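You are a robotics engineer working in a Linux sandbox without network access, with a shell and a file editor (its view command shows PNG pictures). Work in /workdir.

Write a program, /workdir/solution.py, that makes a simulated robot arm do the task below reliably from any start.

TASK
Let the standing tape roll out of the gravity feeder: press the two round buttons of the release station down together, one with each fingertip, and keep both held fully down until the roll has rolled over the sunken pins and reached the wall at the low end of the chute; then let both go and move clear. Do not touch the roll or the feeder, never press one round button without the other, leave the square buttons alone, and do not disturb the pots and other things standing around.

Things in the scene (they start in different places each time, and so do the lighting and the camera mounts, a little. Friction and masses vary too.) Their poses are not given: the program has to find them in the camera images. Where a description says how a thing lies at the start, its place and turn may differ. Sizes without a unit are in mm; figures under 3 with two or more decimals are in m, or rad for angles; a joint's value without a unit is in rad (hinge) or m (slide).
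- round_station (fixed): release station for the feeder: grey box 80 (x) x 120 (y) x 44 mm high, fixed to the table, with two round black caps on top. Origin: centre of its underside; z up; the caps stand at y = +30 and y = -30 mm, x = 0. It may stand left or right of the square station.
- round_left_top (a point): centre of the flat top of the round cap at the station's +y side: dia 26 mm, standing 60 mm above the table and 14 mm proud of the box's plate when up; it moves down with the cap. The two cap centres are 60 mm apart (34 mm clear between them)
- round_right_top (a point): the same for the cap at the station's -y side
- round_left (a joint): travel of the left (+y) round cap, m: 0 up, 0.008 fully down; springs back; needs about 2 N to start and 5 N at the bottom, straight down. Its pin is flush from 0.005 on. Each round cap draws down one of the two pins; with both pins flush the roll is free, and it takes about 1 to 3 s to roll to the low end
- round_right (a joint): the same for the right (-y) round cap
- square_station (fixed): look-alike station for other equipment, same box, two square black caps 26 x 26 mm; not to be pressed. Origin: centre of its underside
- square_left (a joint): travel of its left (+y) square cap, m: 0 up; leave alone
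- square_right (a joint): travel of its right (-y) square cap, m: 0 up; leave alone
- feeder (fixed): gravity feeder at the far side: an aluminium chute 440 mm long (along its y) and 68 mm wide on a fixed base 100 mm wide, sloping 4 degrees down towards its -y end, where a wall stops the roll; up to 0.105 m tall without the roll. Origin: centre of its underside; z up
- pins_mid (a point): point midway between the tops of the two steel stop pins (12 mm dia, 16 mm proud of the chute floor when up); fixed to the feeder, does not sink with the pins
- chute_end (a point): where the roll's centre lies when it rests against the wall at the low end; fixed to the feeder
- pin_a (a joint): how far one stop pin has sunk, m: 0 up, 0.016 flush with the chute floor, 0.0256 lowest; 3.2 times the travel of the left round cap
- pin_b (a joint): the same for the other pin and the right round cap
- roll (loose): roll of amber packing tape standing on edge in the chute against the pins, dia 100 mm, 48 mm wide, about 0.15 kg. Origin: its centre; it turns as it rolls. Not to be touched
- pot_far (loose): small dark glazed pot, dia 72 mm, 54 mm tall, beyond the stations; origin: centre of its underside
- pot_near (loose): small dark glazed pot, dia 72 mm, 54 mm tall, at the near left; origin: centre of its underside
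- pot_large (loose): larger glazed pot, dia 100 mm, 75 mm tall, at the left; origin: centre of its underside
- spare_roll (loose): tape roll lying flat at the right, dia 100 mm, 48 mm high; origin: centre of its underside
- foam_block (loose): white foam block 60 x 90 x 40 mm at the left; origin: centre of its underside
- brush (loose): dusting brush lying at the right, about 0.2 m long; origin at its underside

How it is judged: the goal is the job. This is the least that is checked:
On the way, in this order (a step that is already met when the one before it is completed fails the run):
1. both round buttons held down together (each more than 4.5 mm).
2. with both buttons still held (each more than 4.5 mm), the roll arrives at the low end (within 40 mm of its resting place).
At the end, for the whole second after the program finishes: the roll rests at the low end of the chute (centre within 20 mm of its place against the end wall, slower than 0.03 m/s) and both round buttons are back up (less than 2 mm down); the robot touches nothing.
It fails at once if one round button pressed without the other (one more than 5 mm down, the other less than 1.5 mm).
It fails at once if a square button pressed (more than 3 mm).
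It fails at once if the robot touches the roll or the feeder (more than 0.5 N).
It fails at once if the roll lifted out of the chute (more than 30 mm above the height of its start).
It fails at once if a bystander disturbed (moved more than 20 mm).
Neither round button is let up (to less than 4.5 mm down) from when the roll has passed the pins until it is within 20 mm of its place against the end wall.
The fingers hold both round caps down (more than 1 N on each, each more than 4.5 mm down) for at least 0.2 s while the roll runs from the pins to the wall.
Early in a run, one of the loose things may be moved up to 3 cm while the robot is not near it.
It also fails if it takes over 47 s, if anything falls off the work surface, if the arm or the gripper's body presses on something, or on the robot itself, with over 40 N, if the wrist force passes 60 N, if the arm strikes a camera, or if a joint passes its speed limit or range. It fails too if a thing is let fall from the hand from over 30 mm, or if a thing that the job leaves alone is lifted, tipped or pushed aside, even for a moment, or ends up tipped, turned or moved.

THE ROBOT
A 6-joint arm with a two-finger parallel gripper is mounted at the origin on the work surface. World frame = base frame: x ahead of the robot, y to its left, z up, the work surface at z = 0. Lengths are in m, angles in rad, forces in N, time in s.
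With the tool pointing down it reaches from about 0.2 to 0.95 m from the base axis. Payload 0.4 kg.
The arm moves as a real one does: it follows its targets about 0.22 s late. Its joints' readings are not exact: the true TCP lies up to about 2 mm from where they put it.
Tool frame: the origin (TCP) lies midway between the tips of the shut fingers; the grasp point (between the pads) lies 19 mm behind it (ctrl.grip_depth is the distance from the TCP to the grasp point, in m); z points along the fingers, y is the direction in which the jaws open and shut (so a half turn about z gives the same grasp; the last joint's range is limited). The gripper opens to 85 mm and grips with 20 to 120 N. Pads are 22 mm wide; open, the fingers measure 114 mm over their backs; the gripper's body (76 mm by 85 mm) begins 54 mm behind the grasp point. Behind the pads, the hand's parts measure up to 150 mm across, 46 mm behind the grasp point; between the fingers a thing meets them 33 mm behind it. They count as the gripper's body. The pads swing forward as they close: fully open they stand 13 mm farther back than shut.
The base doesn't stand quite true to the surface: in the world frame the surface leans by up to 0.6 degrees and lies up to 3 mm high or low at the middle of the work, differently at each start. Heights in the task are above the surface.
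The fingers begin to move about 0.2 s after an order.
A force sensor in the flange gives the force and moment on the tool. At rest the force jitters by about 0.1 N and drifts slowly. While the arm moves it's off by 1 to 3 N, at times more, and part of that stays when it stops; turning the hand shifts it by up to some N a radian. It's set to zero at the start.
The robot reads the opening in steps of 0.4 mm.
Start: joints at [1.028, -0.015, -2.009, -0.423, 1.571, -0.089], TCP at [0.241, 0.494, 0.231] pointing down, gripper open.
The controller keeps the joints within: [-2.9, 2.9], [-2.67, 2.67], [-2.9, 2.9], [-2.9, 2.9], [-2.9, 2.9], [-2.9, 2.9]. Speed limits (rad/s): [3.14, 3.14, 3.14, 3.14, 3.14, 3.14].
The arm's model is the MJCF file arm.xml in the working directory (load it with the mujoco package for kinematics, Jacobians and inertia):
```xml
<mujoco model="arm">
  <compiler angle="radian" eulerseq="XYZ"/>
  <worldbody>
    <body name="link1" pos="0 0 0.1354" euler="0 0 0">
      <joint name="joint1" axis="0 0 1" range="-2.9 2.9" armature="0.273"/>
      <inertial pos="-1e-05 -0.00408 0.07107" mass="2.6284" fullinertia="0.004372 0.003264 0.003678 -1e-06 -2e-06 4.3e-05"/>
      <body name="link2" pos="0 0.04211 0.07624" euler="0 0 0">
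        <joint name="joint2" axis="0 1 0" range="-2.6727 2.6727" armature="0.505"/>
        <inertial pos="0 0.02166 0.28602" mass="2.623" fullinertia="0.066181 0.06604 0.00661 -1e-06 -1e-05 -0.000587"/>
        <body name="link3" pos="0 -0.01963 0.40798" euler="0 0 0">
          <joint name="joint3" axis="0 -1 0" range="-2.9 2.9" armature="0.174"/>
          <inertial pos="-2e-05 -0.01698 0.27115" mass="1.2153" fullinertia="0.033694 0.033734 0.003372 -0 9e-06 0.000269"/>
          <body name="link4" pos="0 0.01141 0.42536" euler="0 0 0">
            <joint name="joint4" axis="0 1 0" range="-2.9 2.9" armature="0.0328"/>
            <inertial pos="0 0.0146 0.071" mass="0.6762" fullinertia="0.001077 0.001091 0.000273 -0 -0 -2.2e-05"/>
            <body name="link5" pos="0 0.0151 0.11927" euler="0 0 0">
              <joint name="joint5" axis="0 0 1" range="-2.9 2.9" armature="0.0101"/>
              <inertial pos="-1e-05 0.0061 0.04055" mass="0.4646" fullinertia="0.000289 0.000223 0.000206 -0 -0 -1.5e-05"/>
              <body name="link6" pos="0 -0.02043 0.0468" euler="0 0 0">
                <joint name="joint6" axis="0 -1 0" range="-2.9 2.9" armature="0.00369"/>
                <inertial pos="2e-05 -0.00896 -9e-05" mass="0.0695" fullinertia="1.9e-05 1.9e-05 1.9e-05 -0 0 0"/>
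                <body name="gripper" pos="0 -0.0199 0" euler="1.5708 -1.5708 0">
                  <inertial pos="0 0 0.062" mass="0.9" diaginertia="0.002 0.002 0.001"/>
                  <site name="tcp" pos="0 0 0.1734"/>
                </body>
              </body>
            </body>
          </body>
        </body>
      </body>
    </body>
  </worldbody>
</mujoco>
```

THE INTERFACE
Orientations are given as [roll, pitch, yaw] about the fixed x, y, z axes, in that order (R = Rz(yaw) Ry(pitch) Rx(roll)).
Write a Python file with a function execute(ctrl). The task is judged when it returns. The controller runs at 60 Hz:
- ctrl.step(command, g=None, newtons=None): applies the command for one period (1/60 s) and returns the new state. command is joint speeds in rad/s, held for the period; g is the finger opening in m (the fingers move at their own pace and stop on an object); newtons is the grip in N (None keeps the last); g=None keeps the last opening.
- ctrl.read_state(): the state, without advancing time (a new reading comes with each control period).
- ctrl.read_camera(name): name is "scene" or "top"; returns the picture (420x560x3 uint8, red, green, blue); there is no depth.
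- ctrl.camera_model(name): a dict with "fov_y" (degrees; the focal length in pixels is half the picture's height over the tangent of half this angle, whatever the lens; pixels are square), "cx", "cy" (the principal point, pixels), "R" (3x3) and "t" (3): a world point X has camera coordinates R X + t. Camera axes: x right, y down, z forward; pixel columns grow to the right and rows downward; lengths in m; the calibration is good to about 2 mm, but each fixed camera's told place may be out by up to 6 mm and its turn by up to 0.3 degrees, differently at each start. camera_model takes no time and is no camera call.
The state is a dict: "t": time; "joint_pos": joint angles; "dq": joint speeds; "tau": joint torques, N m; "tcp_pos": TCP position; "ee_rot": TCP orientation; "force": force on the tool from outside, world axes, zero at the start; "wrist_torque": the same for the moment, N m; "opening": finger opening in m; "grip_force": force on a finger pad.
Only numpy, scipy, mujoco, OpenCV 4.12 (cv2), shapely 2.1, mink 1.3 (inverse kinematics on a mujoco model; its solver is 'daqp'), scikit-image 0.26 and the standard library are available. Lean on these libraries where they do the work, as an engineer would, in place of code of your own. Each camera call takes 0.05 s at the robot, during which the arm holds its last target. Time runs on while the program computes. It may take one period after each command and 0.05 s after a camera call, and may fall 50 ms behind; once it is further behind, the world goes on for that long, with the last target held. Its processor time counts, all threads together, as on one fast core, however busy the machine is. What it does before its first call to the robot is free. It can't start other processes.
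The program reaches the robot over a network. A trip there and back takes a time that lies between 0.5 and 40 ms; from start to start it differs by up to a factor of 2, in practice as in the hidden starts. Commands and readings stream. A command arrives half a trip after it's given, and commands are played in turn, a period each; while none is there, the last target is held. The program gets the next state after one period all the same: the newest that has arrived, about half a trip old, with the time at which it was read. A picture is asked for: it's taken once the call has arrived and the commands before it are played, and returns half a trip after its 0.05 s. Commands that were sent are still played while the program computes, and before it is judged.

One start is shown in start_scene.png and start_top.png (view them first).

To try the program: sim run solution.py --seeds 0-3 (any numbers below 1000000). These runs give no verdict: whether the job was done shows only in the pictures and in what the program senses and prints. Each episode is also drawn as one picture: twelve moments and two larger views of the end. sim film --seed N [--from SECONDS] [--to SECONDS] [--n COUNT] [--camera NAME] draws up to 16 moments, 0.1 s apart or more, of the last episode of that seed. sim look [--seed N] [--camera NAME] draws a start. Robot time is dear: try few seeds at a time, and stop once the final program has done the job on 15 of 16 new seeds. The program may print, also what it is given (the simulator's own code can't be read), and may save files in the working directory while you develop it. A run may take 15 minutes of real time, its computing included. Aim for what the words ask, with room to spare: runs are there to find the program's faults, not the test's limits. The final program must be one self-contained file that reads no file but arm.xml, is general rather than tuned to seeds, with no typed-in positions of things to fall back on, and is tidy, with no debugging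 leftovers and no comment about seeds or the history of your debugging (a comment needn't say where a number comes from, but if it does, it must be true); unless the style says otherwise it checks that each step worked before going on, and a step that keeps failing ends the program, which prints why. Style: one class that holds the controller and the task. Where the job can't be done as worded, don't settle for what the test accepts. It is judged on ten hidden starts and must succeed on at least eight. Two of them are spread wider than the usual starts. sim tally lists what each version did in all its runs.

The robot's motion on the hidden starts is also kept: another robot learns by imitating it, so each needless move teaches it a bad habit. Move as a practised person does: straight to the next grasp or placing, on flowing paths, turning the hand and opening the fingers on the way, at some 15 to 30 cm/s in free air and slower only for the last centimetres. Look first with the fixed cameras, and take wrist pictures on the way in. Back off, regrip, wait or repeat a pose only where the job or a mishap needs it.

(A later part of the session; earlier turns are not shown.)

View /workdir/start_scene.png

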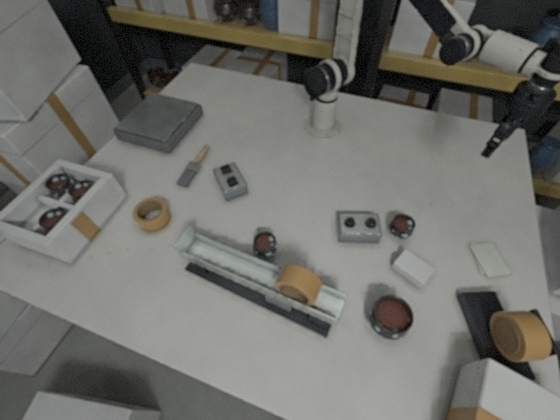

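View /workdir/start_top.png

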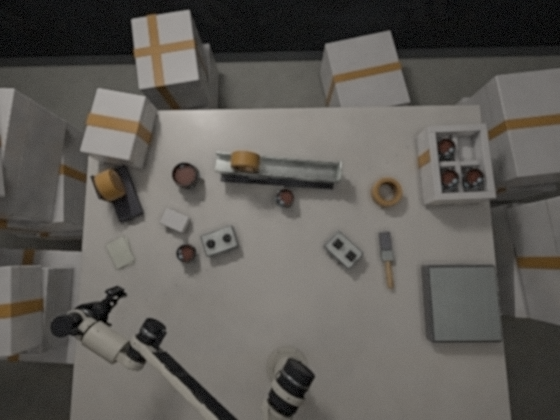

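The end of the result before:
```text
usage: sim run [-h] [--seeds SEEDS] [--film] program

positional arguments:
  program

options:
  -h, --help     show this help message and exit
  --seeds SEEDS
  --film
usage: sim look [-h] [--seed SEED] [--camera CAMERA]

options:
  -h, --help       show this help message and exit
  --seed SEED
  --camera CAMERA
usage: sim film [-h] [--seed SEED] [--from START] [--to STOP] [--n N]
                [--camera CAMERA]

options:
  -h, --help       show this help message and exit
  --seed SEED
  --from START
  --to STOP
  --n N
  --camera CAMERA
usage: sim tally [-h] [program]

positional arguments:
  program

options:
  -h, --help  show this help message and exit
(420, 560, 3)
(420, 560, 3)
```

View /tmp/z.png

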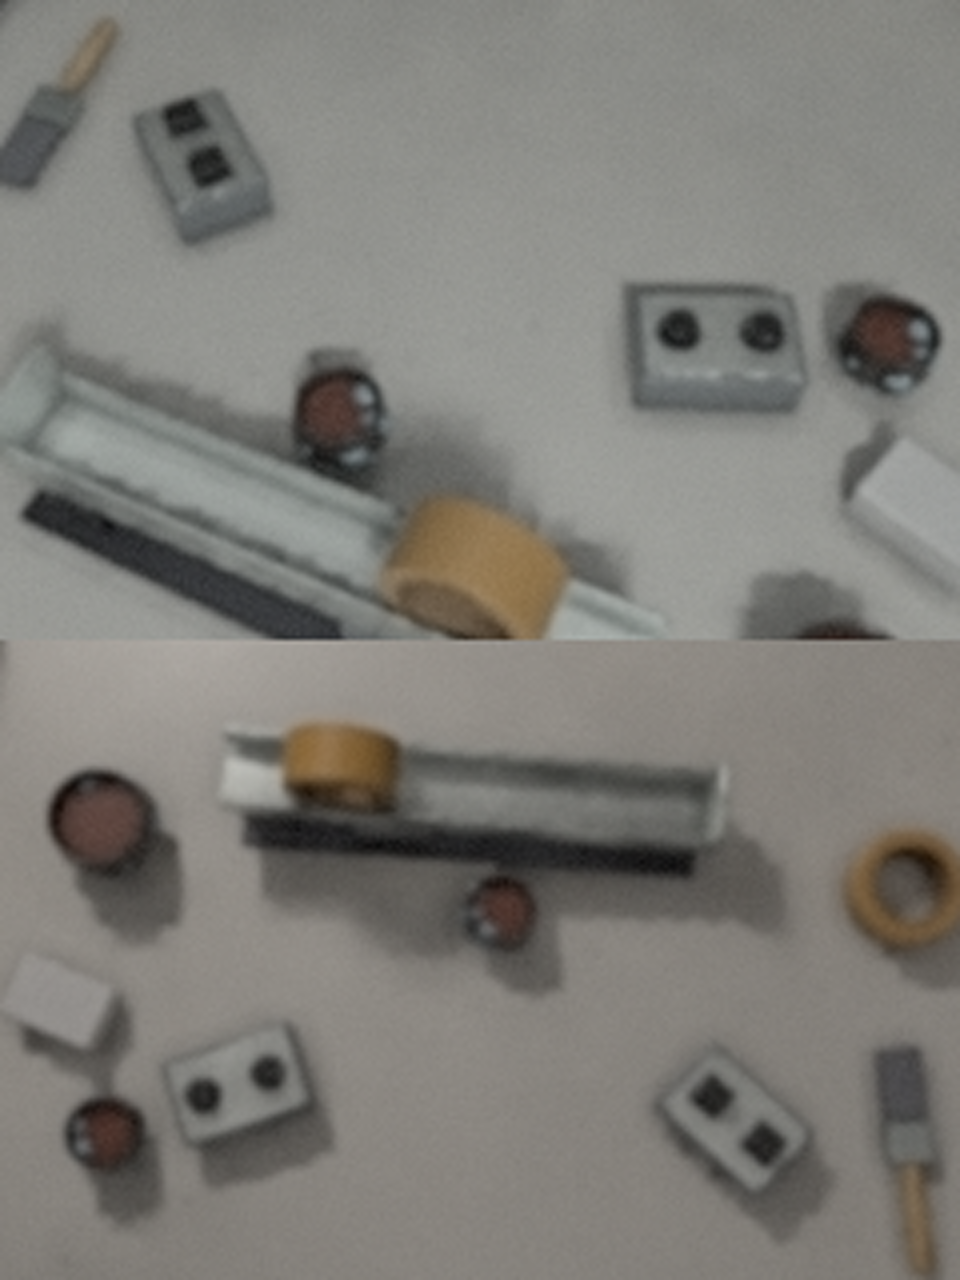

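```bash
cd /workdir; mkdir -p dev/data; cat > dev/cap.py <<'E'
import numpy as np, pickle, time, os
def execute(ctrl):
    d={'cam':{n:ctrl.camera_model(n) for n in('scene','top')},'st':ctrl.read_state()}
    d['img']={n:[ctrl.read_camera(n) for _ in range(4)] for n in('scene','top')}
    print(d['cam'],d['st'],ctrl.read_state()['t'],ctrl.grip_depth,[a for a in dir(ctrl) if a[0]!='_'])
    pickle.dump(d,open('/workdir/dev/data/%d.pkl'%time.time_ns(),'wb'))
E
time sim run dev/cap.py --seeds 0-7 | cut -c1-1500 | head -90; ls dev/data pics
```

```text
seed 0: ran (1.86 s)
  peaks (forces smoothed over 0.04 s; joint_speed as a share of its limit): {'wrist_N': 0.01, 'joint_speed': 0.0}
  printed:
    {'scene': {'fov_y': 71.25738120142071, 'cx': 284.0950162742698, 'cy': 214.74499487314475, 'R': array([[-0.41534391,  0.90958682,  0.01188512],
           [ 0.75204921,  0.35069954, -0.55806077],
           [-0.51177282, -0.22284894, -0.82971497]]), 't': array([ 0.21453654, -0.35609694,  1.15180127])}, 'top': {'fov_y': 63.20525986279274, 'cx': 275.92453119155806, 'cy': 210.10538808719832, 'R': array([[ 0.01095114, -0.99992686, -0.00513338],
           [-0.9869978 , -0.00998597, -0.16042328],
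           [ 0.16036029,  0.00682345, -0.98703496]]), 't': array([0.00680317, 0.55303458, 1.16432098])}} {'t': 0.0, 'joint_pos': array([ 1.02843905, -0.01507053, -2.00878948, -0.41885014,  1.57283132,
           -0.08920467]), 'dq': array([ 9.52005908e-04, -1.15763249e-03, -1.97452838e-03, -1.05597428e-03,
           -2.05395711e-03, -6.77004023e-05]), 'tau': array([-2.39656337e-02, -1.68980769e+01,  1.62298358e+01, -2.84751378e+00,
           -4.74741023e-03,  3.19663539e-03]), 'tcp_pos': array([0.23997075, 0.49395594, 0.2305902 ]), 'ee_rot': array([-3.13920295,  0.00387501,  1.1176442 ]), 'force': array([0., 0., 0.]), 'wrist_torque': array([-4.09593247e-05, -5.76310784e-04,  3.48616387e-04]), 'grip_force': 0.0, 'opening': 0.085442} 0.55 0.0187 ['MotionError', 'camera_model', 'grip_depth', 'read_camera', 'read_state', 'step']
seed 1: ran (1.95 s)
  peaks (forces smoothed over 0.04 s; joint_speed as a share of its limit): {'wrist_N': 0.01, 'joint_speed': 0.0}
  printed:
    {'scene': {'fov_y': 71.25738120142071, 'cx': 284.0950162742698, 'cy': 214.74499487314475, 'R': array([[-0.46882611,  0.88325867, -0.00749729],
           [ 0.74683839,  0.39185475, -0.53729161],
           [-0.47162962, -0.2574956 , -0.84336322]]), 't': array([ 0.257654  , -0.38067048,  1.1269476 ])}, 'top': {'fov_y': 63.20525986279274, 'cx': 275.92453119155806, 'cy': 210.10538808719832, 'R': array([[ 0.01439032, -0.99953096,  0.02703302],
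           [-0.98743818, -0.01846033, -0.15692373],
           [ 0.15734917, -0.02443526, -0.98724068]]), 't': array([-0.00564337,  0.55548567,  1.14588427])}} {'t': 0.0, 'joint_pos': array([ 1.02951179, -0.01506939, -2.0087926 , -0.41885037,  1.57360223,
           -0.08919932]), 'dq': array([-3.23082331e-04,  7.47606909e-05, -6.06885114e-04,  1.97881467e-04,
            2.04973657e-03,  2.31013248e-03]), 'tau': array([-9.81854033e-02, -1.67528055e+01,  1.62923400e+01, -2.85380094e+00,
           -2.54711591e-02,  7.34571705e-03]), 'tcp_pos': array([0.23929893, 0.494297  , 0.23058829]), 'ee_rot': array([-3.13843477,  0.00381036,  1.11871141]), 'force': array([0., 0., 0.]), 'wrist_torque': array([0.00667977, 0.00445292, 0.00251701]), 'grip_force': 0.0, 'opening': 0.085442} 0.6333 0.0187 ['MotionError', 'camera_model', 'grip_depth', 'read_camera', 'read_state', 'step']
seed 2: ran (1.91 s)
  peaks (forces smoothed over 0.04 s; joint_speed as a share of its limit): {'wrist_N': 0.02, 'joint_speed': 0.0}
  printed:
    {'scene': {'fov_y': 71.25738120142071, 'cx': 284.0950162742698, 'cy': 214.74499487314475, 'R': array([[-0.4730391 ,  0.88086213,  0.0177743 ],
           [ 0.73634948,  0.40634941, -0.54098946],
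           [-0.4837597 , -0.24282107, -0.84084153]]), 't': array([ 0.23425248, -0.3575689 ,  1.12315511])}, 'top': {'fov_y': 63.20525986279274, 'cx': 275.92453119155806, 'cy': 210.10538808719832, 'R': array([[ 0.00238505, -0.99928834, -0.03764475],
           [-0.98688811,  0.00372334, -0.16136291],
           [ 0.16138824,  0.03753602, -0.9861769 ]]), 't': array([0.03982568, 0.54569421, 1.14365384])}} {'t': 0.0, 'joint_pos': array([ 1.02791393, -0.01504517, -2.01220742, -0.41894744,  1.57247802,
           -0.0891975 ]), 'dq': array([-0.0008481 , -0.00160759,  0.00127598,  0.00070371,  0.00127116,
           -0.00166527]), 'tau': array([-5.59924678e-03, -1.69288916e+01,  1.35615416e+01, -2.81540747e+00,
           -3.41534750e-03, -5.61271732e-03]), 'tcp_pos': array([0.23961728, 0.492668  , 0.22870411]), 'ee_rot': array([-3.1392568 ,  0.00723919,  1.11711365]), 'force': array([0., 0., 0.]), 'wrist_torque': array([-0.00010254,  0.00097042,  0.00073179]), 'grip_force': 0.0, 'opening': 0.085442} 0.6 0.0187 ['MotionError', 'camera_model', 'grip_depth', 'read_camera', 'read_state', 'step']
seed 3: ran (1.87 s)
  peaks (forces smoothed over 0.04 s; joint_speed as a share of its limit): {'wrist_N': 0.01, 'joint_speed': 0.0}
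  printed:
    {'scene': {'fov_y': 71.25738120142071, 'cx': 284.0950162742698, 'cy': 214.74499487314475, 'R': array([[-0.48385783,  0.875129  , -0.00555229],
           [ 0.7264072 ,  0.39807524, -0.56023985],
           [-0.48807191, -0.27510966, -0.82831183]]), 't': array([ 0.2656328 , -0.34062824,  1.13177865])}, 'top': {'fov_y': 63.20525986279274, 'cx': 275.92453119155806, 'cy': 210.10538808719832, 'R': array([[ 0.01490204, -0.99986365, -0.00711462],
           [-0.99141966, -0.01385129, -0.12998152],
           [ 0.12986525,  0.00899056, -0.99149089]]), 't': array([-5.00043911e-04,  5.31403275e-01,  1.18834485e+00])}} {'t': 0.0, 'joint_pos': array([ 1.02608961, -0.01506987, -2.00879293, -0.41887441,  1.56993677,
           -0.08920021]), 'dq': array([-0.00106693,  0.00084353,  0.00100537,  0.00187772, -0.00054658,
           -0.00080301]), 'tau': array([ 1.11692701e-01, -1.69740275e+01,  1.62086057e+01, -2.83782764e+00,
            2.56913039e-02, -1.10497749e-03]), 'tcp_pos': array([0.24166174, 0.49307353, 0.23059158]), 'ee_rot': array([3.1410975 , 0.00411277, 1.11529055]), 'force': array([0., 0., 0.]), 'wrist_torque': array([-0.00525861,  0.00082364,  0.00400877]), 'grip_force': 0.0, 'opening': 0.085442} 0.5667 0.0187 ['MotionError', 'camera_model', 'grip_depth', 'read_camera', 'read_state', 'step']
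seed 4: ran (1.91 s)
  peaks (forces smoothed over 0.04 s; joint_speed as a share of its limit): {'wrist_N': 0.02, 'joint_speed': 0.0}
  printed:
    {'scene': {'fov_y': 71.25738120142071, 'cx': 284.0950162742698, 'cy': 214.74499487314475, 'R': array([[-0.43252135,  0.90151442,  0.01403642],
           [ 0.70714991,  0.3488464 , -0.61501642],
           [-0.55934272, -0.25608188, -0.78838936]]), 't': array([ 0.21833275, -0.29874725,  1.17624707])}, 'top': {'fov_y': 63.20525986279274, 'cx': 275.92453119155806, 'cy': 210.10538808719832, 'R': array([[-0.02707807, -0.99963016, -0.00251319],
           [-0.98762566,  0.02714123, -0.15446327],
           [ 0.15447435, -0.00170047, -0.98799534]]), 't': array([0.01844093, 0.56963761, 1.17101332])}} {'t': 0.0, 'joint_pos': array([ 1.02950364, -0.01506848, -2.00879192, -0.41887204,  1.5735035 ,
           -0.08920016]), 'dq': array([-0.0002231 ,  0.00018624,  0.00010321, -0.00072166, -0.00122738,
            0.00048681]), 'tau': array([-6.45627856e-02, -1.67703543e+01,  1.62852048e+01, -2.85246623e+00,
           -1.14150964e-02, -4.26666687e-03]), 'tcp_pos': array([0.23932358, 0.4942884 , 0.23059169]), 'ee_rot': array([-3.13853501,  0.0037978 ,  1.11870412]), 'force': array([0., 0., 0.]), 'wrist_torque': array([ 0.00093284, -0.00174471,  0.00816441]), 'grip_force': 0.0, 'opening': 0.085442} 0.6 0.0187 ['MotionError', 'camera_model', 'grip_depth', 'read_camera', 'read_state', 'step']
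seed 5: ran (1.86 s)
  peaks (forces smoothed over 0.04 s; joint_speed as a share of its limit): {'wrist_N': 0.02, 'joint_speed': 0.0}
  printed:
    {'scene': {'fov_y': 71.25738120142071, 'cx': 284.0950162742698, 'cy': 214.74499487314475, 'R': array([[-0.46285407,  0.88641073,  0.00649034],
           [ 0.72427406,  0.38239283, -0.57376198],
           [-0.51107064, -0.26086728, -0.81899637]]), 't': array([ 0.25676033, -0.3435548 ,  1.15615698])}, 'top': {'fov_y': 63.20525986279274, 'cx': 275.92453119155806, 'cy': 210.10538808719832, 'R': array([[-0.00688322, -0.99997227, -0.00284235],
           [-0.98850095,  0.00723358, -0.15104157],
           [ 0.15105794,  0.00177002, -0.98852333]]), 't': array([0.00631448, 0.54656765, 1.17869591])}} {'t': 0.0, 'joint_pos': array([ 1.02950278, -0.01504755, -2.01220698, -0.41892767,  1.57350749,
           -0.08920285]), 'dq': array([ 0.00056316,  0.00188674, -0.00086856, -0.00191009,  0.00046462,
           -0.00035869]), 'tau': array([-3.88695769e-02, -1.69560862e+01,  1.35483209e+01, -2.80683872e+00,
           -1.37635992e-02,  3.68314704e-03]), 'tcp_pos': array([0.23864351, 0.49315794, 0.22870288]), 'ee_rot': array([-3.13822988,  0.00716434,  1.11870759]), 'force': array([0., 0., 0.]), 'wrist_torque': array([-0.00785735, -0.00276352, -0.00067034]), 'grip_force': 0.0, 'opening': 0.085442} 0.55 0.0187 ['MotionError', 'camera_model', 'grip_depth', 'read_camera', 'read_state', 'step']
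seed 6: ran (1.96 s)
  peaks (forces smoothed over 0.04 s; joint_speed as a share of its limit): {'wrist_N': 0.01, 'joint_speed': 0.0}
  printed:
    {'scene': {'fov_y': 71.25738120142071, 'cx': 284.0950162742698, 'cy': 214.74499487314475, 'R': array([[-0.45173518,  0.89204683,  0.01370299],
           [ 0.72685591,  0.37690139, -0.57413049],
           [-0.51731596, -0.24939484, -0.81864914]]), 't': array([ 0.22664953, -0.34122674,  1.1661651 ])}, 'top': {'fov_y': 63.20525986279274, 'cx': 275.92453119155806, 'cy': 210.10538808719832, 'R': array([[ 0.01837636, -0.99975579,  0.01227505],
           [-0.98480311, -0.0202194 , -0.17249354],
           [ 0.17269961, -0.00891871, -0.98493416]]), 't': array([-0.00784966,  0.56758705,  1.13828783])}} {'t': 0.0, 'joint_pos': array([ 1.02950695, -0.01504896, -2.01221305, -0.41894745,  1.57357895,
           -0.08919806]), 'dq': array([-0.00136745,  0.00146245,  0.00011463, -0.0016821 , -0.00082554,
            0.0005376 ]), 'tau': array([-9.89675733e-02, -1.67889971e+01,  1.36100507e+01, -2.81187230e+00,
           -2.06677749e-02,  3.52413667e-03]), 'tcp_pos': array([0.23862932, 0.49316839, 0.2287036 ]), 'ee_rot': array([-3.13816009,  0.00714294,  1.11870694]), 'force': array([0., 0., 0.]), 'wrist_torque': array([ 0.00097185, -0.00525827,  0.00362577]), 'grip_force': 0.0, 'opening': 0.085442} 0.6417 0.0187 ['MotionError', 'camera_model', 'grip_depth', 'read_camera', 'read_state', 'step']
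seed 7: ran (1.92 s)
  peaks (forces smoothed over 0.04 s; joint_speed as a share of its limit): {'wrist_N': 0.01, 'joint_speed': 0.0}
  printed:
    {'scene': {'fov_y': 71.25738120142071, 'cx': 284.0950162742698, 'cy': 214.74499487314475, 'R': array([[-0.43588424,  0.89996986, -0.00769354],
           [ 0.75885889,  0.36291687, -0.54076291],
           [-0.4838782 , -0.24154834, -0.84113987]]), 't': array([ 0.2337251 , -0.37089357,  1.10492297])}, 'top': {'fov_y': 63.20525986279274, 'cx': 275.92453119155806, 'cy': 210.10538808719832, 'R': array([[ 0.0295808 , -0.99936596, -0.01981535],
           [-0.98276368, -0.02545879, -0.1831049 ],
           [ 0.18248433,  0.02489019, -0.98289366]]), 't': array([0.01551115, 0.5560311 , 1.1434832 ])}} {'t': 0.0, 'joint_pos': array([ 1.02763307, -0.01506862, -2.00879241, -0.41887946,  1.57209297,
           -0.08920204]), 'dq': array([-0.00090444, -0.00019058,  0.00100735,  0.00042438,  0.00202106,
           -0.0012615 ]), 'tau': array([ 2.49145153e-02, -1.69896882e+01,  1.61926117e+01, -2.82678070e+00,
           -8.35978703e-03, -1.09221804e-02]), 'tcp_pos': array([0.24050657, 0.49368524, 0.23059212]), 'ee_rot': array([-3.13994055,  0.0039164 ,  1.11683572]), 'force': array([0., 0., 0.]), 'wrist_torque': array([ 0.00619647, -0.00215983, -0.00572123]), 'grip_force': 0.0, 'opening': 0.085442} 0.6167 0.0187 ['MotionError', 'camera_model', 'grip_depth', 'read_camera', 'read_state', 'step']
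8 run
dev/data:
1799215486440653751.pkl
1799215486465568879.pkl
1799215486473498030.pkl
1799215486488422323.pkl
1799215493391936880.pkl
1799215493728872632.pkl
1799215493736357373.pkl
1799215493752086336.pkl

pics:

real	0m14.603s
user	0m0.024s
sys	0m0.018s
```

```bash
cd /workdir; cat > dev/m.py <<'E'
import pickle,glob,cv2,numpy as np
D=[pickle.load(open(f,'rb')) for f in sorted(glob.glob('dev/data/*.pkl'))]
for n in('top','scene'):
    ims=[np.mean(d['img'][n],0).astype(np.uint8)[...,::-1] for d in D]
    cv2.imwrite(f'/tmp/{n}.png',np.vstack([np.hstack(ims[i:i+3]+[ims[0]*0]*(3-len(ims[i:i+3]))) for i in(0,3,6)]))
    print([np.std(np.array(d['img'][n],float),0,ddof=1).mean().round(2) for d in D])
E
python dev/m.py
```

View /tmp/top.png

View /tmp/scene.png

```text
[np.float64(1.53), np.float64(1.54), np.float64(1.61), np.float64(1.59), np.float64(1.74), np.float64(1.54), np.float64(1.67), np.float64(1.58)]
[np.float64(1.99), np.float64(1.88), np.float64(1.95), np.float64(1.89), np.float64(1.81), np.float64(1.94), np.float64(1.9), np.float64(1.97)]
```

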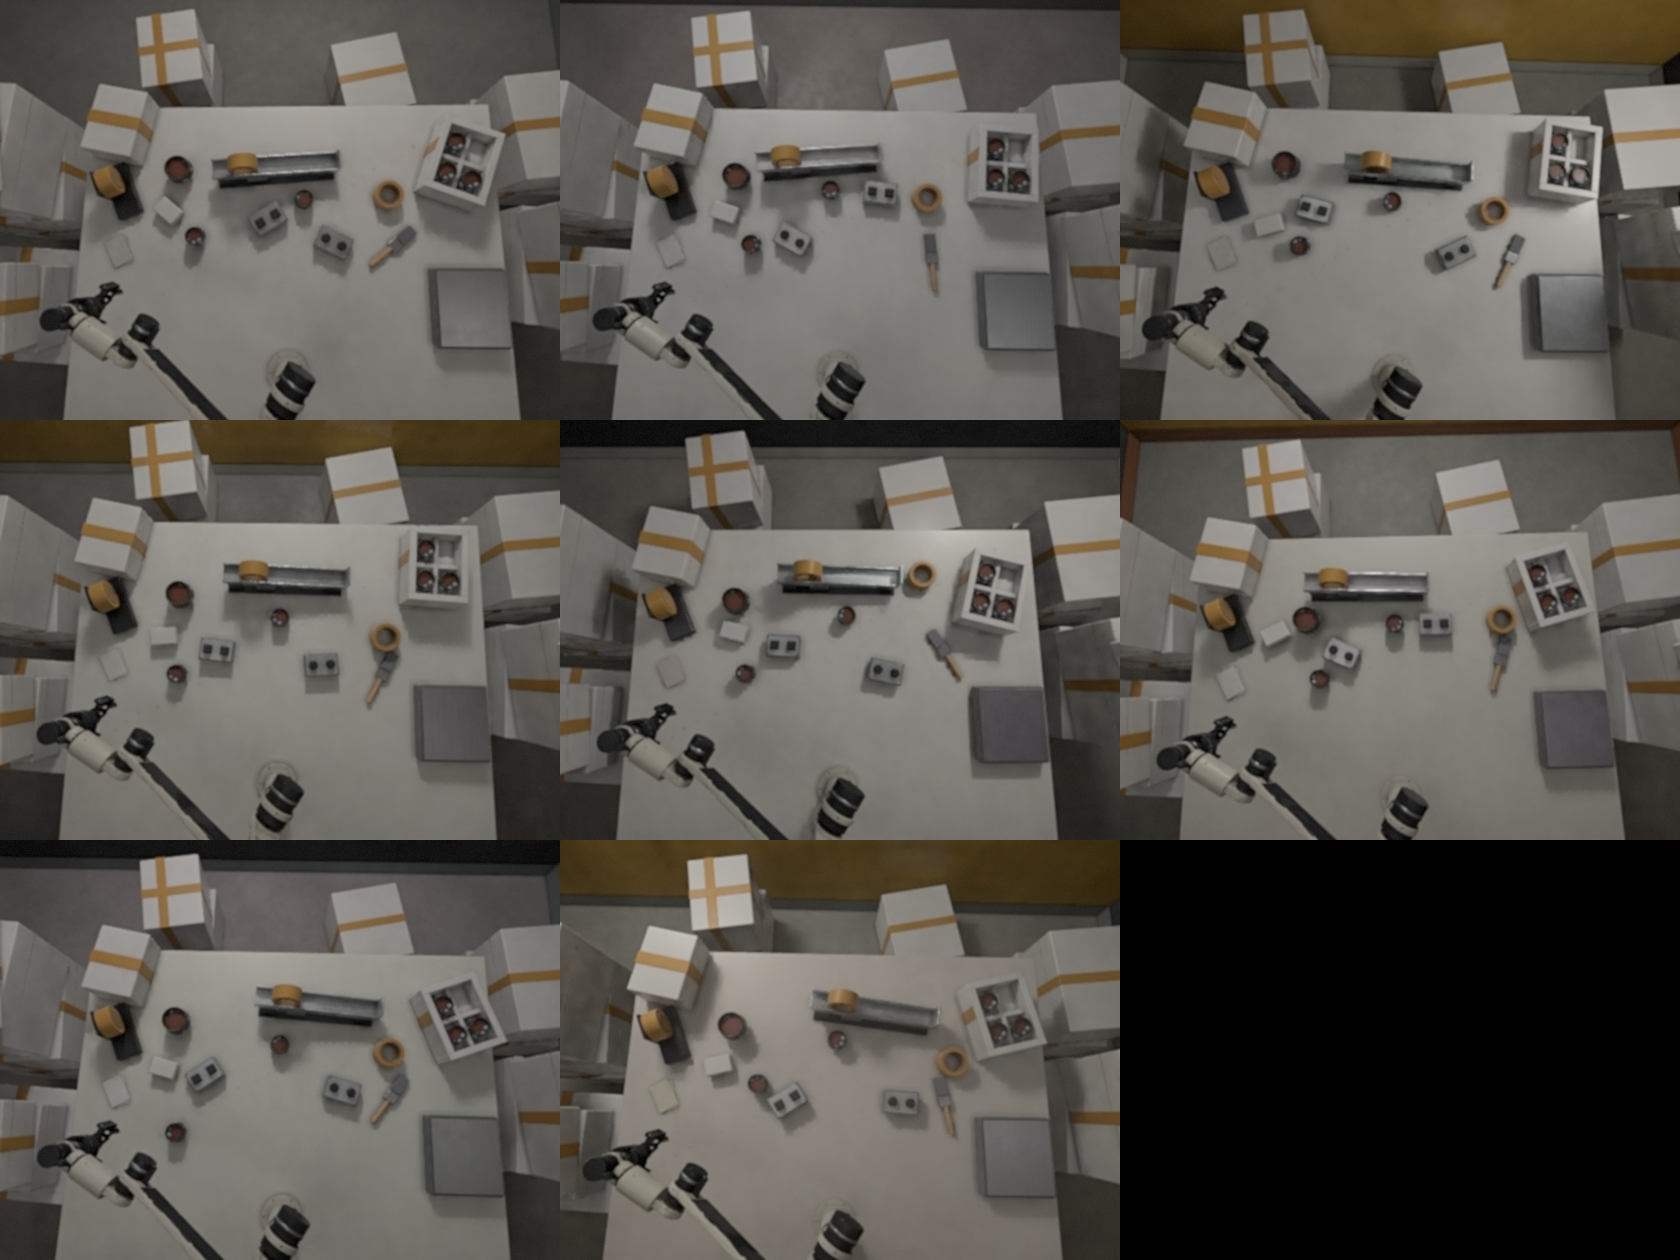

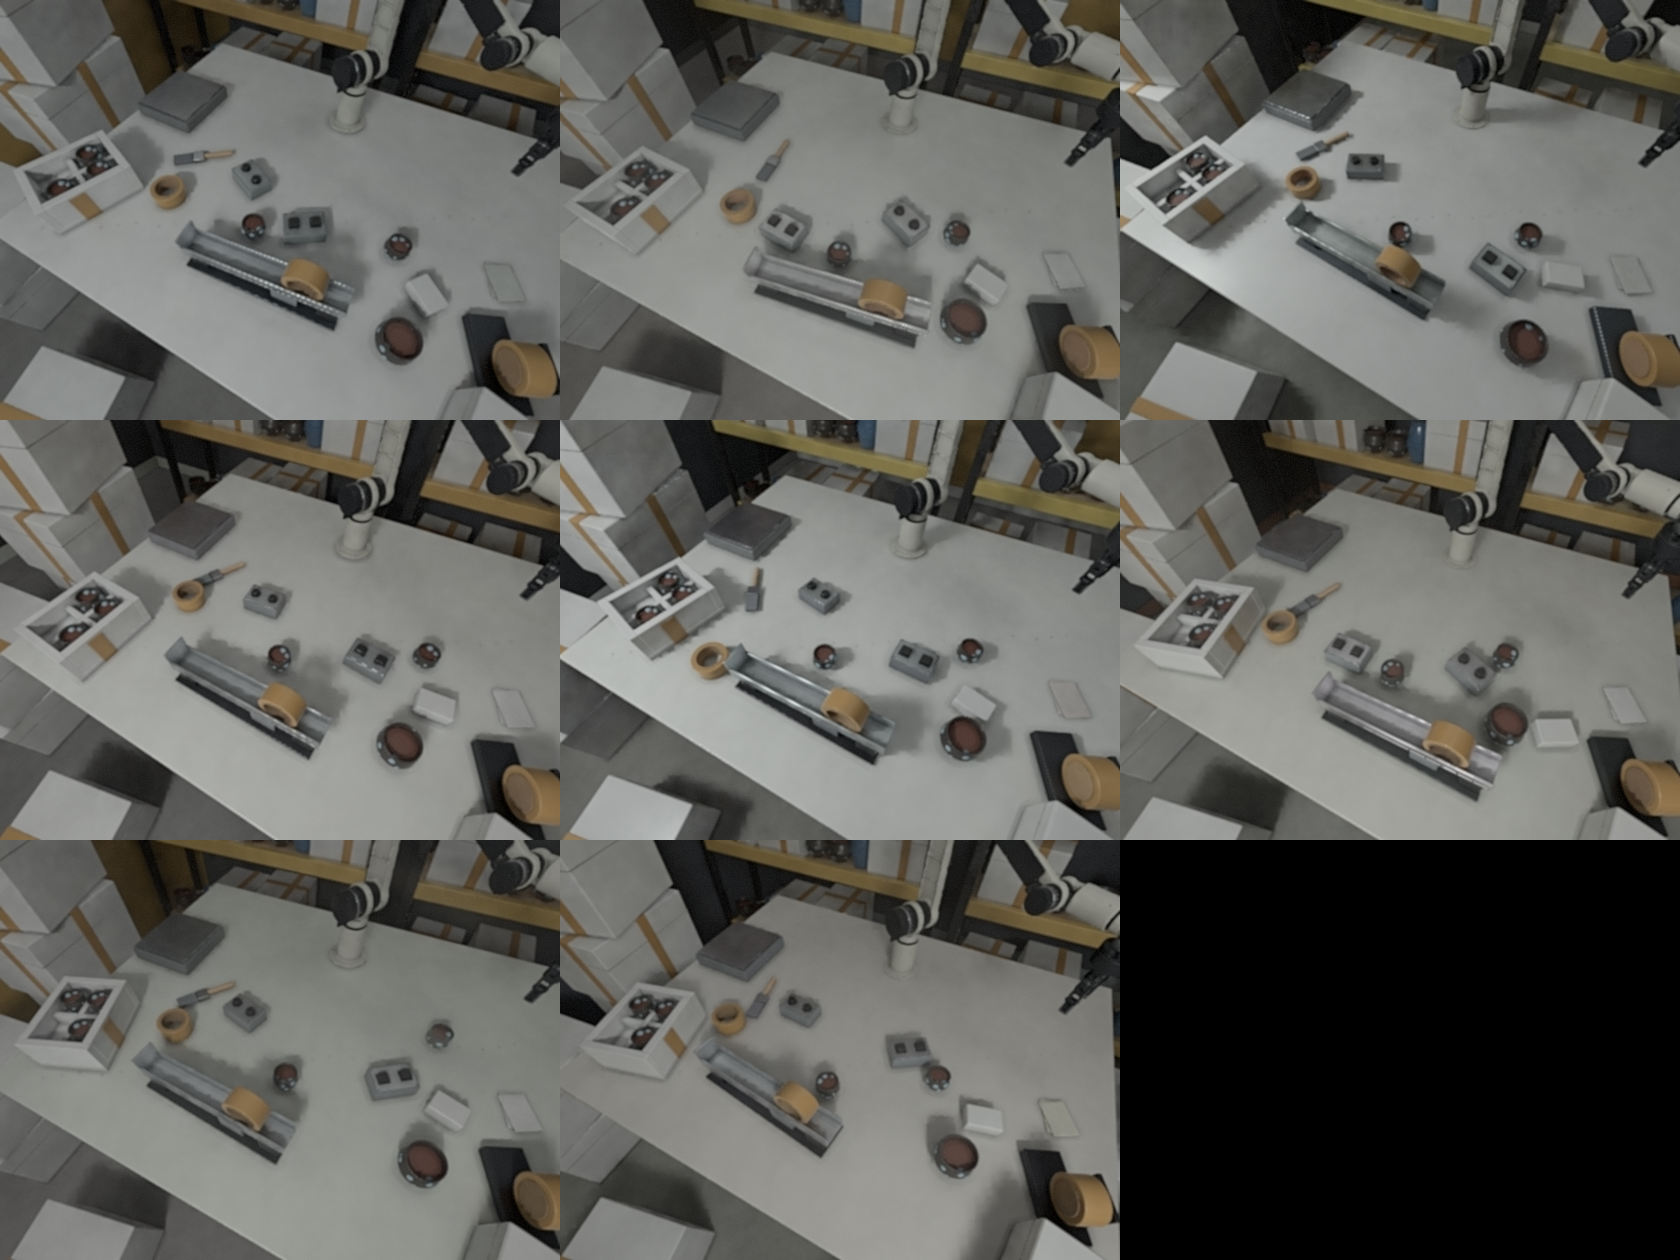

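```bash
cd /workdir; cat > dev/v1.py <<'E'
import pickle,glob,cv2,numpy as np,time
from scipy import ndimage as ni
D=[pickle.load(open(f,'rb')) for f in sorted(glob.glob('dev/data/*.pkl'))]
def proj(c,P):
    f=210/np.tan(np.radians(c['fov_y'])/2);Q=P@c['R'].T+c['t']
    return Q[...,:2]/Q[...,2:]*f+[c['cx'],c['cy']]
def rect(c,im,z,x0,x1,y0,y1,r):
    X,Y=np.meshgrid(np.arange(x0,x1,r),np.arange(y0,y1,r),indexing='ij')
    uv=proj(c,np.dstack([X,Y,0*X+z])).astype(np.float32)
    return cv2.remap(im,uv,None,cv2.INTER_CUBIC)
if __name__=='__main__':
  rows=[]
  for d in D:
    r=[rect(d['cam'][n],np.mean(d['img'][n],0).astype(np.uint8),.053,.25,.85,-.45,.45,.002) for n in('top','scene')]
    g=[cv2.cvtColor(x,cv2.COLOR_RGB2GRAY) for x in r]
    rows.append(np.hstack([r[0],r[1],np.dstack([g[0],g[1],g[1]])])[...,::-1])
    print([(-d['cam'][n]['R'].T@d['cam'][n]['t']).round(3) for n in('top','scene')])
  cv2.imwrite('/tmp/z.png',np.clip(np.vstack(rows[:5])*1.4,0,255))
E
python dev/v1.py
```

View /tmp/z.png

```text
[array([ 0.354, -0.005,  1.217]), array([0.917, 0.212, 0.747])]
[array([0.359, 0.004, 1.238]), array([0.946, 0.186, 0.754])]
[array([0.368, 0.033, 1.219]), array([0.937, 0.212, 0.748])]
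[array([ 0.373, -0.004,  1.247]), array([0.928, 0.214, 0.748])]
[array([0.362, 0.   , 1.248]), array([0.959, 0.205, 0.748])]
[array([0.382, 0.005, 1.245]), array([0.964, 0.209, 0.741])]
[array([3.370e-01, 1.000e-03, 1.226e+00]), array([0.918, 0.191, 0.731])]
[array([0.363, 0.014, 1.219]), array([0.954, 0.217, 0.756])]
[ WARN:0@0.463] global loadsave.cpp:1063 imwrite_ Unsupported depth image for selected encoder is fallbacked to CV_8U.
```

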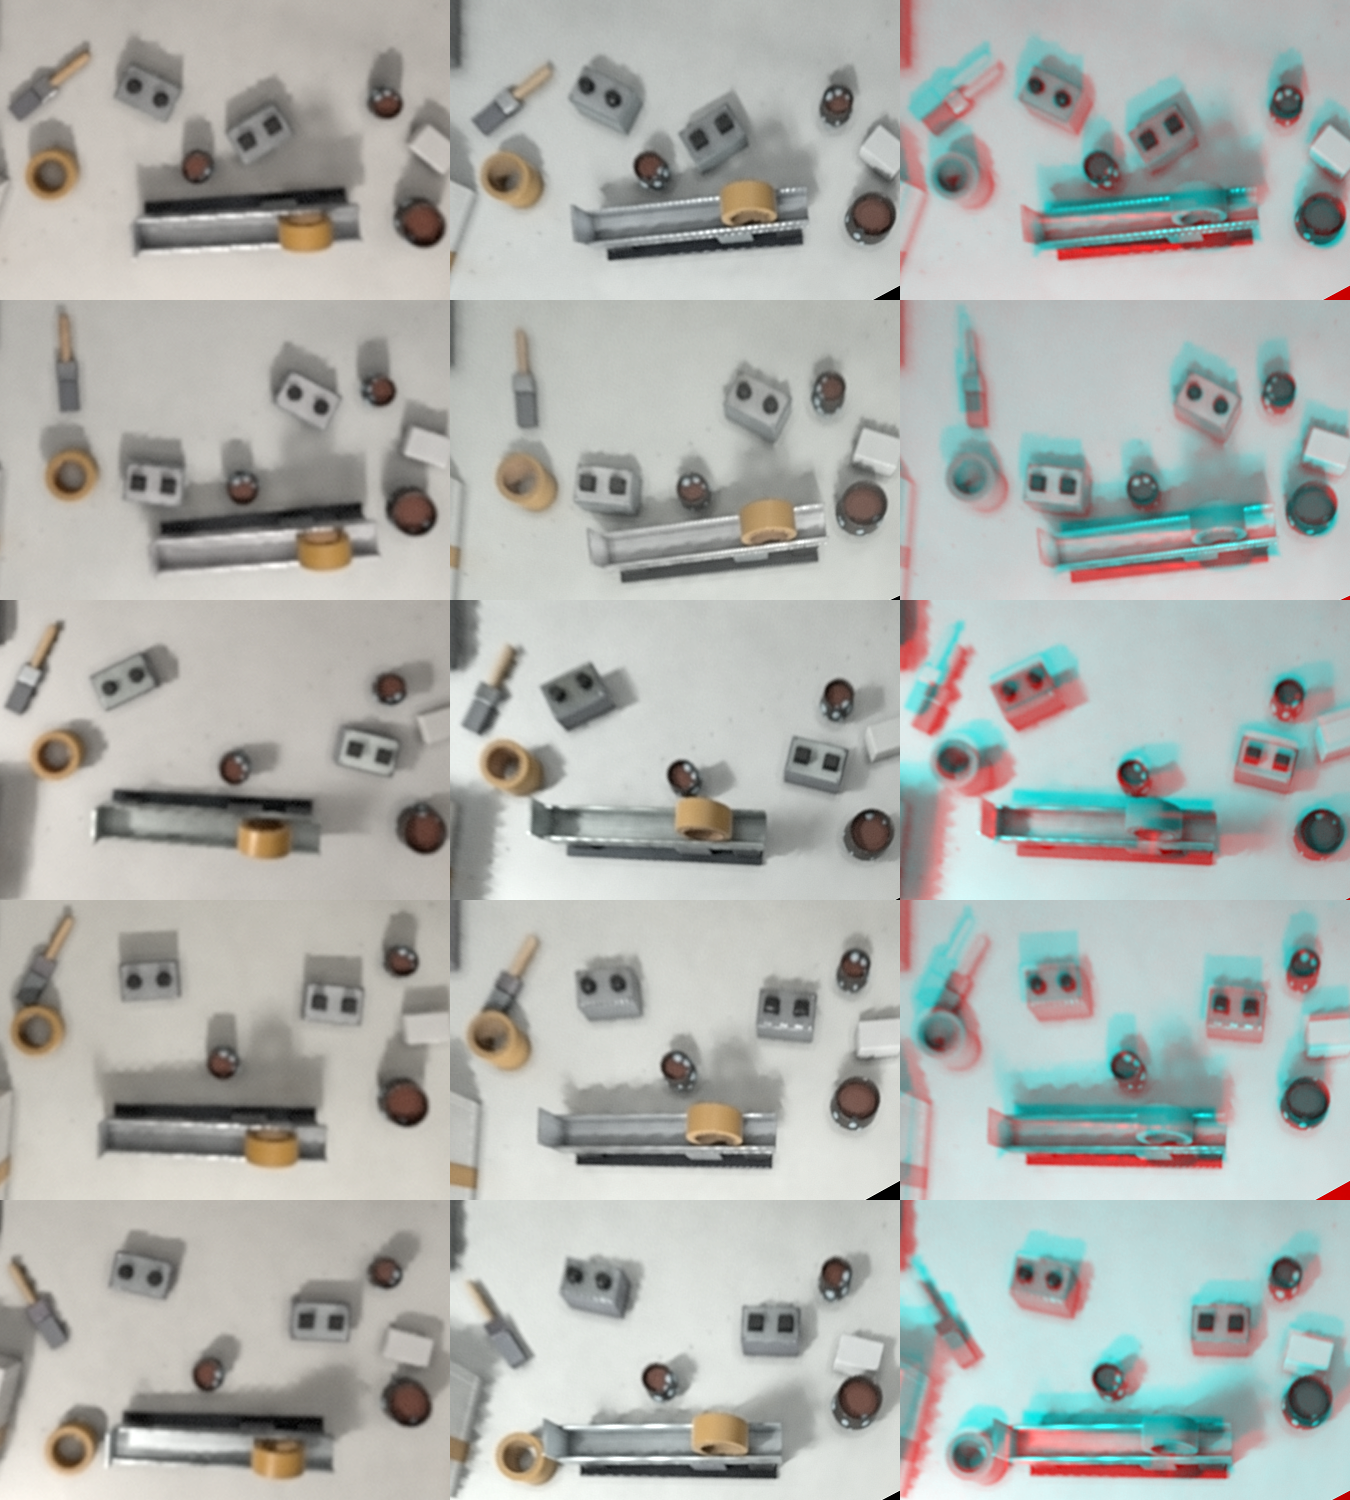

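```bash
cd /workdir; cat > solution.py <<'E'
"""Release the tape roll from the gravity feeder by holding both round buttons down.

The fixed cameras find the two stations and tell round caps from square ones. The hand
flies to the round station, presses by feel with a fingertip on each cap, holds until
the cameras show the roll at rest at the low end, and lifts off.
"""
import itertools

import cv2
import mujoco
import numpy as np
from scipy import ndimage
from scipy.optimize import least_squares
from scipy.spatial.transform import Rotation

DT = 1 / 60
CAMERAS = ("top", "scene")
UP = np.array([0.0, 0.0, 1.0])

# Stations
CAP_RADIUS = 0.013
CAP_SPACING = 0.060
CAP_TOP = 0.060
PLATE_TOP = 0.046
CAP_TRAVEL = 0.008

# Grid on which the pictures are searched: the arm's reach ahead of its base
CELL = 0.003
GRID = np.stack(np.meshgrid(np.arange(0.15, 0.95, CELL), np.arange(-0.6, 0.6, CELL),
                            indexing="ij"), axis=-1)


class TaskError(Exception):
    """A step did not work; the message says why."""


class FeederRelease:
    """Holds the controller and carries out the task."""

    def __init__(self, ctrl):
        self.ctrl = ctrl
        self.cameras = {name: ctrl.camera_model(name) for name in CAMERAS}

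    # ------------------------------------------------------------------ cameras

    def project(self, name, xy, z):
        """Pixel coordinates of the points xy at height z."""
        cam = self.cameras[name]
        local = xy @ cam["R"][:, :2].T + (z * cam["R"][:, 2] + cam["t"])
        focal = 210 / np.tan(np.radians(cam["fov_y"]) / 2)
        return local[..., :2] / local[..., 2:] * focal + [cam["cx"], cam["cy"]]

    def plan_view(self, name, picture, z):
        """The picture resampled on GRID, true to scale for things at height z."""
        pixels = self.project(name, GRID, z).astype(np.float32)
        return cv2.remap(picture, pixels, None, cv2.INTER_LINEAR, borderMode=cv2.BORDER_REPLICATE)

    # ----------------------------------------------------------------- stations

    def cap_pairs(self, name, grey):
        """Pairs of small dark spots a cap spacing apart, as (contrast, [x, y, yaw])."""
        view = self.plan_view(name, grey, (CAP_TOP + PLATE_TOP) / 2)
        view = np.log(cv2.GaussianBlur(view, (0, 0), 1.2) + 5)
        ring = np.zeros((17, 17), np.uint8)
        cv2.circle(ring, (8, 8), 8, 1)
        contrast = cv2.erode(view, ring) - view
        spots, count = ndimage.label(contrast > 0.15)
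        found = []
        for label, box in enumerate(ndimage.find_objects(spots), 1):
            weight = contrast[box] * (spots[box] == label)
            found.append((weight.max(), np.tensordot(weight, GRID[box]) / weight.sum()))
        pairs = []
        for (strength_a, a), (strength_b, b) in itertools.combinations(found, 2):
            if abs(np.linalg.norm(a - b) - CAP_SPACING) < 0.008:
                yaw = np.arctan2(b[0] - a[0], a[1] - b[1])
                pairs.append((min(strength_a, strength_b), np.append((a + b) / 2, half_turn(yaw))))
        return pairs

    def cap_outlines(self, name, pose, square, radius=CAP_RADIUS):
        """Outlines, in pixels, of the two caps of a station at pose [x, y, yaw]."""
        if square:
            section = np.array([[1, 1], [-1, 1], [-1, -1], [1, -1]]) * radius
        else:
            angles = np.linspace(0, 2 * np.pi, 16, endpoint=False)
            section = np.column_stack([np.cos(angles), np.sin(angles)]) * radius
        turn = np.array([[np.cos(pose[2]), np.sin(pose[2])], [-np.sin(pose[2]), np.cos(pose[2])]])
        outlines = []
        for side in (-1, 1):
            xy = (section + [0, side * CAP_SPACING / 2]) @ turn + pose[:2]
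            corners = np.vstack([self.project(name, xy, z) for z in (PLATE_TOP, CAP_TOP)])
            outlines.append(corners[cv2.convexHull(corners.astype(np.float32), returnPoints=False)[:, 0]])
        return outlines

    @staticmethod
    def draw(outlines, origin, size, blur):
        """Coverage of a patch of pixels by convex outlines, blurred as by the lens."""
        u = origin[0] + np.arange(2 * size[0]) / 2
        v = origin[1] + np.arange(2 * size[1]) / 2
        cover = 0
        for outline in outlines:
            edge = np.roll(outline, -1, axis=0) - outline
            inward = edge[:, ::-1] * [-1, 1] / np.linalg.norm(edge, axis=1, keepdims=True)
            depth = (inward[:, :1] * (u - outline[:, :1]))[:, None, :] + \
                    (inward[:, 1:] * (v - outline[:, 1:]))[:, :, None]
            cover = cover + np.clip(2 * depth.min(axis=0) + 0.5, 0, 1)
        return cv2.GaussianBlur(cover, (0, 0), 2 * blur)[::2, ::2]

    def fit_caps(self, name, grey, guess, square):
        """Fits two dark caps on a lighter plate; returns the pose and the unexplained variance."""
        surround = self.cap_outlines(name, guess, False, radius=0.024)
        origin = np.floor(np.vstack(surround).min(axis=0)).astype(int) - 1
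        size = np.ceil(np.vstack(surround).max(axis=0)).astype(int) + 2 - origin
        mask = self.draw(surround, origin, size, 0.2) > 0.5
        rows, cols = np.nonzero(mask)
        seen = ndimage.map_coordinates(grey, [rows + origin[1], cols + origin[0]], order=0, mode="nearest")
        seen = (seen - seen.mean()) / np.linalg.norm(seen - seen.mean())

        def residual(p):
            cover = self.draw(self.cap_outlines(name, p[:3], square), origin, size, p[3])[mask]
            cover = cover - cover.mean()
            return seen - cover * (cover @ seen) / (cover @ cover)

        start = np.append(guess, 1.0)
        slack = np.array([0.008, 0.008, 0.2, 0.6])
        fit = least_squares(residual, start, bounds=(start - slack, start + slack),
                            x_scale=slack, ftol=1e-2, max_nfev=6)
        return fit.x[:3], 2 * fit.cost


def half_turn(angle):
    """The angle brought within a quarter turn of zero by adding half turns."""
    return (angle + np.pi / 2) % np.pi - np.pi / 2
E
cat > dev/v2.py <<'E'
import sys;sys.path.insert(0,'.');sys.path.insert(0,'dev')
from v1 import *
from solution import *
np.set_printoptions(precision=3,suppress=True)
class C:
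    def __init__(s,d):s.d=d
    def camera_model(s,n):return s.d['cam'][n]
for d in D:
    T=FeederRelease(C(d));t=time.process_time();print('--')
    for n in CAMERAS:
        g=np.mean(d['img'][n][:2],axis=(0,3)).astype(np.float32)
        for s,p in T.cap_pairs(n,g):
            r=T.fit_caps(n,g,p,False);q=T.fit_caps(n,g,p,True)
            print(n,'%.2f'%s,p,r[0],'%.3f %.3f  %.2f'%(r[1],q[1],np.log(q[1]/r[1])))
    print(time.process_time()-t)
E
OMP_NUM_THREADS=1 python dev/v2.py
```

```text
--
top 0.67 [ 0.433 -0.156 -0.468] [ 0.434 -0.156 -0.468] 0.106 0.073  -0.38
top 0.18 [ 0.45   0.317 -1.247] [ 0.445  0.316 -1.242] 0.668 0.634  -0.05
top 0.51 [0.514 0.069 0.554] [0.514 0.069 0.549] 0.255 0.130  -0.67
top 0.25 [0.62  0.583 1.286] [0.618 0.58  1.273] 0.727 0.731  0.00
top 0.15 [ 0.68   0.583 -1.308] [ 0.677  0.582 -1.163] 0.625 0.570  -0.09
top 0.20 [ 0.676 -0.581 -0.949] [ 0.674 -0.585 -0.769] 0.647 0.604  -0.07
top 0.20 [ 0.677 -0.544  0.874] [ 0.678 -0.543  0.847] 0.713 0.720  0.01
top 0.20 [ 0.729 -0.564  1.565] [ 0.728 -0.563  1.493] 0.653 0.585  -0.11
top 0.23 [ 0.784 -0.577  1.123] [ 0.784 -0.578  1.074] 0.670 0.659  -0.02
scene 0.61 [ 0.433 -0.149 -0.446] [ 0.433 -0.15  -0.466] 0.117 0.134  0.14
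scene 0.38 [0.512 0.073 0.538] [0.512 0.073 0.553] 0.236 0.099  -0.87
scene 0.19 [ 0.517  0.119 -0.816] [ 0.517  0.117 -0.835] 0.597 0.580  -0.03
scene 0.23 [0.689 0.181 0.112] [0.683 0.182 0.104] 0.739 0.702  -0.05
0.25675313199999994
--
top 0.82 [ 0.449  0.165 -0.49 ] [ 0.449  0.165 -0.485] 0.086 0.060  -0.36
top 0.15 [0.619 0.58  1.302] [0.617 0.577 1.219] 0.726 0.718  -0.01
top 0.20 [ 0.623  0.031 -1.392] [ 0.621  0.032 -1.434] 0.783 0.810  0.03
top 0.72 [ 0.616 -0.145 -0.107] [ 0.616 -0.145 -0.101] 0.191 0.081  -0.85
top 0.16 [ 0.666 -0.562 -1.421] [ 0.669 -0.559 -1.429] 0.703 0.680  -0.03
top 0.24 [ 0.673 -0.546  1.162] [ 0.671 -0.546  1.163] 0.666 0.648  -0.03
top 0.15 [ 0.674 -0.563 -1.323] [ 0.669 -0.558 -1.438] 0.606 0.579  -0.05
top 0.30 [ 0.727 -0.55  -1.317] [ 0.726 -0.55  -1.409] 0.631 0.576  -0.09
scene 0.45 [ 0.445  0.163 -0.482] [ 0.445  0.163 -0.479] 0.096 0.096  -0.00
scene 0.37 [ 0.619 -0.144 -0.07 ] [ 0.618 -0.145 -0.089] 0.277 0.087  -1.16
0.19490354399999998
--
top 0.19 [ 0.407 -0.376  1.222] [ 0.407 -0.38   1.132] 0.510 0.477  -0.07
top 0.46 [ 0.411 -0.202  0.445] [ 0.411 -0.203  0.454] 0.168 0.151  -0.11
top 0.49 [ 0.554  0.289 -0.245] [ 0.554  0.289 -0.25 ] 0.226 0.120  -0.63
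top 0.30 [ 0.7   -0.566  0.953] [ 0.701 -0.565  1.052] 0.592 0.552  -0.07
top 0.30 [ 0.755 -0.574 -1.199] [ 0.756 -0.573 -1.345] 0.548 0.459  -0.18
top 0.27 [ 0.813 -0.578  1.122] [ 0.812 -0.581  1.1  ] 0.721 0.681  -0.06
scene 0.60 [ 0.426 -0.205  0.491] [ 0.425 -0.207  0.443] 0.131 0.173  0.28
scene 0.16 [ 0.45   0.325 -1.12 ] [ 0.453  0.327 -1.181] 0.730 0.735  0.01
scene 0.20 [ 0.451  0.323 -1.051] [ 0.453  0.327 -1.156] 0.713 0.722  0.01
scene 0.51 [ 0.57   0.283 -0.246] [ 0.568  0.284 -0.236] 0.314 0.196  -0.47
scene 0.19 [ 0.614  0.01  -0.901] [ 0.612  0.016 -0.93 ] 0.743 0.732  -0.01
scene 0.33 [ 0.747 -0.596  1.494] [ 0.743 -0.604  1.474] 0.635 0.600  -0.06
scene 0.30 [ 0.736  0.061 -0.667] [ 0.739  0.063 -0.762] 0.583 0.576  -0.01
0.29590600300000003
--
top 0.75 [ 0.409 -0.153  0.08 ] [ 0.409 -0.153  0.084] 0.102 0.081  -0.23
top 0.57 [ 0.455  0.217 -0.105] [ 0.455  0.217 -0.108] 0.196 0.107  -0.60
top 0.19 [0.699 0.137 1.162] [0.702 0.136 1.032] 0.839 0.800  -0.05
top 0.22 [ 0.716 -0.522  1.013] [ 0.715 -0.52   1.1  ] 0.653 0.626  -0.04
top 0.19 [ 0.722  0.093 -0.019] [0.722 0.093 0.029] 0.613 0.620  0.01
top 0.22 [ 0.737 -0.569 -0.171] [ 0.735 -0.566 -0.088] 0.750 0.711  -0.05
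top 0.22 [ 0.773 -0.525 -1.162] [ 0.772 -0.524 -1.321] 0.566 0.485  -0.15
top 0.29 [ 0.831 -0.53   0.977] [ 0.83  -0.529  1.073] 0.641 0.616  -0.04
scene 0.53 [ 0.417 -0.143  0.068] [ 0.418 -0.144  0.074] 0.097 0.087  -0.11
scene 0.46 [ 0.458  0.225 -0.106] [ 0.461  0.224 -0.109] 0.271 0.197  -0.32
scene 0.29 [0.733 0.117 0.033] [0.73  0.117 0.053] 0.652 0.664  0.02
scene 0.27 [ 0.799 -0.558  0.941] [ 0.801 -0.558  1.106] 0.623 0.612  -0.02
0.27412454899999994
--
top 0.72 [ 0.399 -0.169 -0.232] [ 0.399 -0.169 -0.225] 0.090 0.066  -0.31
top 0.65 [ 0.491  0.192 -0.062] [ 0.492  0.192 -0.064] 0.209 0.085  -0.90
top 0.22 [ 0.619 -0.586  1.186] [ 0.621 -0.589  0.991] 0.716 0.723  0.01
top 0.19 [ 0.621 -0.588  1.237] [ 0.62  -0.59   1.038] 0.745 0.765  0.03
top 0.33 [ 0.642 -0.512  0.882] [ 0.642 -0.511  0.903] 0.632 0.613  -0.03
top 0.15 [ 0.645 -0.549 -0.869] [ 0.644 -0.551 -0.721] 0.643 0.601  -0.07
top 0.18 [ 0.693 -0.524 -1.292] [ 0.694 -0.526 -1.462] 0.525 0.428  -0.20
scene 0.58 [ 0.406 -0.17  -0.221] [ 0.405 -0.172 -0.219] 0.155 0.126  -0.20
scene 0.41 [ 0.497  0.193 -0.047] [ 0.496  0.192 -0.034] 0.299 0.181  -0.50
scene 0.22 [ 0.732 -0.575  0.891] [ 0.729 -0.579  1.084] 0.781 0.761  -0.03
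0.22699834400000007
--
top 0.85 [ 0.492  0.199 -0.435] [ 0.493  0.199 -0.431] 0.077 0.074  -0.04
top 0.18 [ 0.592  0.003 -1.344] [ 0.59   0.004 -1.376] 0.653 0.648  -0.01
top 0.62 [ 0.588 -0.138 -0.022] [ 0.588 -0.138 -0.02 ] 0.180 0.067  -0.98
top 0.15 [ 0.649 -0.541  1.357] [ 0.648 -0.54   1.527] 0.715 0.662  -0.08
top 0.21 [ 0.703 -0.527 -0.867] [ 0.703 -0.526 -1.032] 0.619 0.582  -0.06
top 0.15 [ 0.716  0.194 -1.496] [ 0.719  0.194 -1.468] 0.860 0.856  -0.00
top 0.15 [0.719 0.267 1.348] [0.721 0.268 1.314] 0.865 0.846  -0.02
top 0.34 [ 0.757 -0.511  1.437] [ 0.756 -0.513  1.522] 0.653 0.608  -0.07
top 0.20 [ 0.744  0.229 -0.054] [0.744 0.229 0.012] 0.537 0.562  0.05
scene 0.36 [ 0.489  0.2   -0.424] [ 0.49   0.199 -0.43 ] 0.120 0.097  -0.22
scene 0.42 [ 0.588 -0.139 -0.008] [ 0.588 -0.14  -0.008] 0.254 0.064  -1.39
scene 0.16 [0.75  0.246 0.   ] [0.744 0.248 0.009] 0.777 0.765  -0.01
0.2377610050000003
--
top 0.79 [ 0.422 -0.199 -0.28 ] [ 0.422 -0.199 -0.277] 0.090 0.068  -0.29
top 0.61 [0.463 0.279 0.612] [0.463 0.279 0.617] 0.216 0.085  -0.93
top 0.19 [ 0.672 -0.571 -1.032] [ 0.673 -0.576 -1.043] 0.748 0.721  -0.04
top 0.20 [ 0.675 -0.577 -0.82 ] [ 0.674 -0.578 -0.964] 0.667 0.626  -0.06
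top 0.22 [0.712 0.048 0.947] [0.713 0.047 0.885] 0.762 0.736  -0.04
top 0.20 [ 0.728 -0.561  1.415] [ 0.727 -0.561  1.572] 0.639 0.583  -0.09
scene 0.33 [ 0.422 -0.193 -0.256] [ 0.423 -0.193 -0.266] 0.226 0.185  -0.20
scene 0.28 [0.463 0.285 0.609] [0.464 0.284 0.608] 0.292 0.098  -1.09
scene 0.29 [0.742 0.021 0.035] [0.741 0.019 0.012] 0.623 0.682  0.09
0.19940725000000015
--
top 0.48 [0.391 0.165 0.588] [0.391 0.165 0.579] 0.239 0.111  -0.76
top 0.47 [ 0.392 -0.222 -0.072] [ 0.392 -0.222 -0.064] 0.127 0.096  -0.29
scene 0.19 [0.392 0.163 0.607] [0.393 0.164 0.601] 0.321 0.126  -0.93
scene 0.35 [ 0.393 -0.224 -0.085] [ 0.394 -0.223 -0.066] 0.128 0.124  -0.03
0.09421365999999987
```

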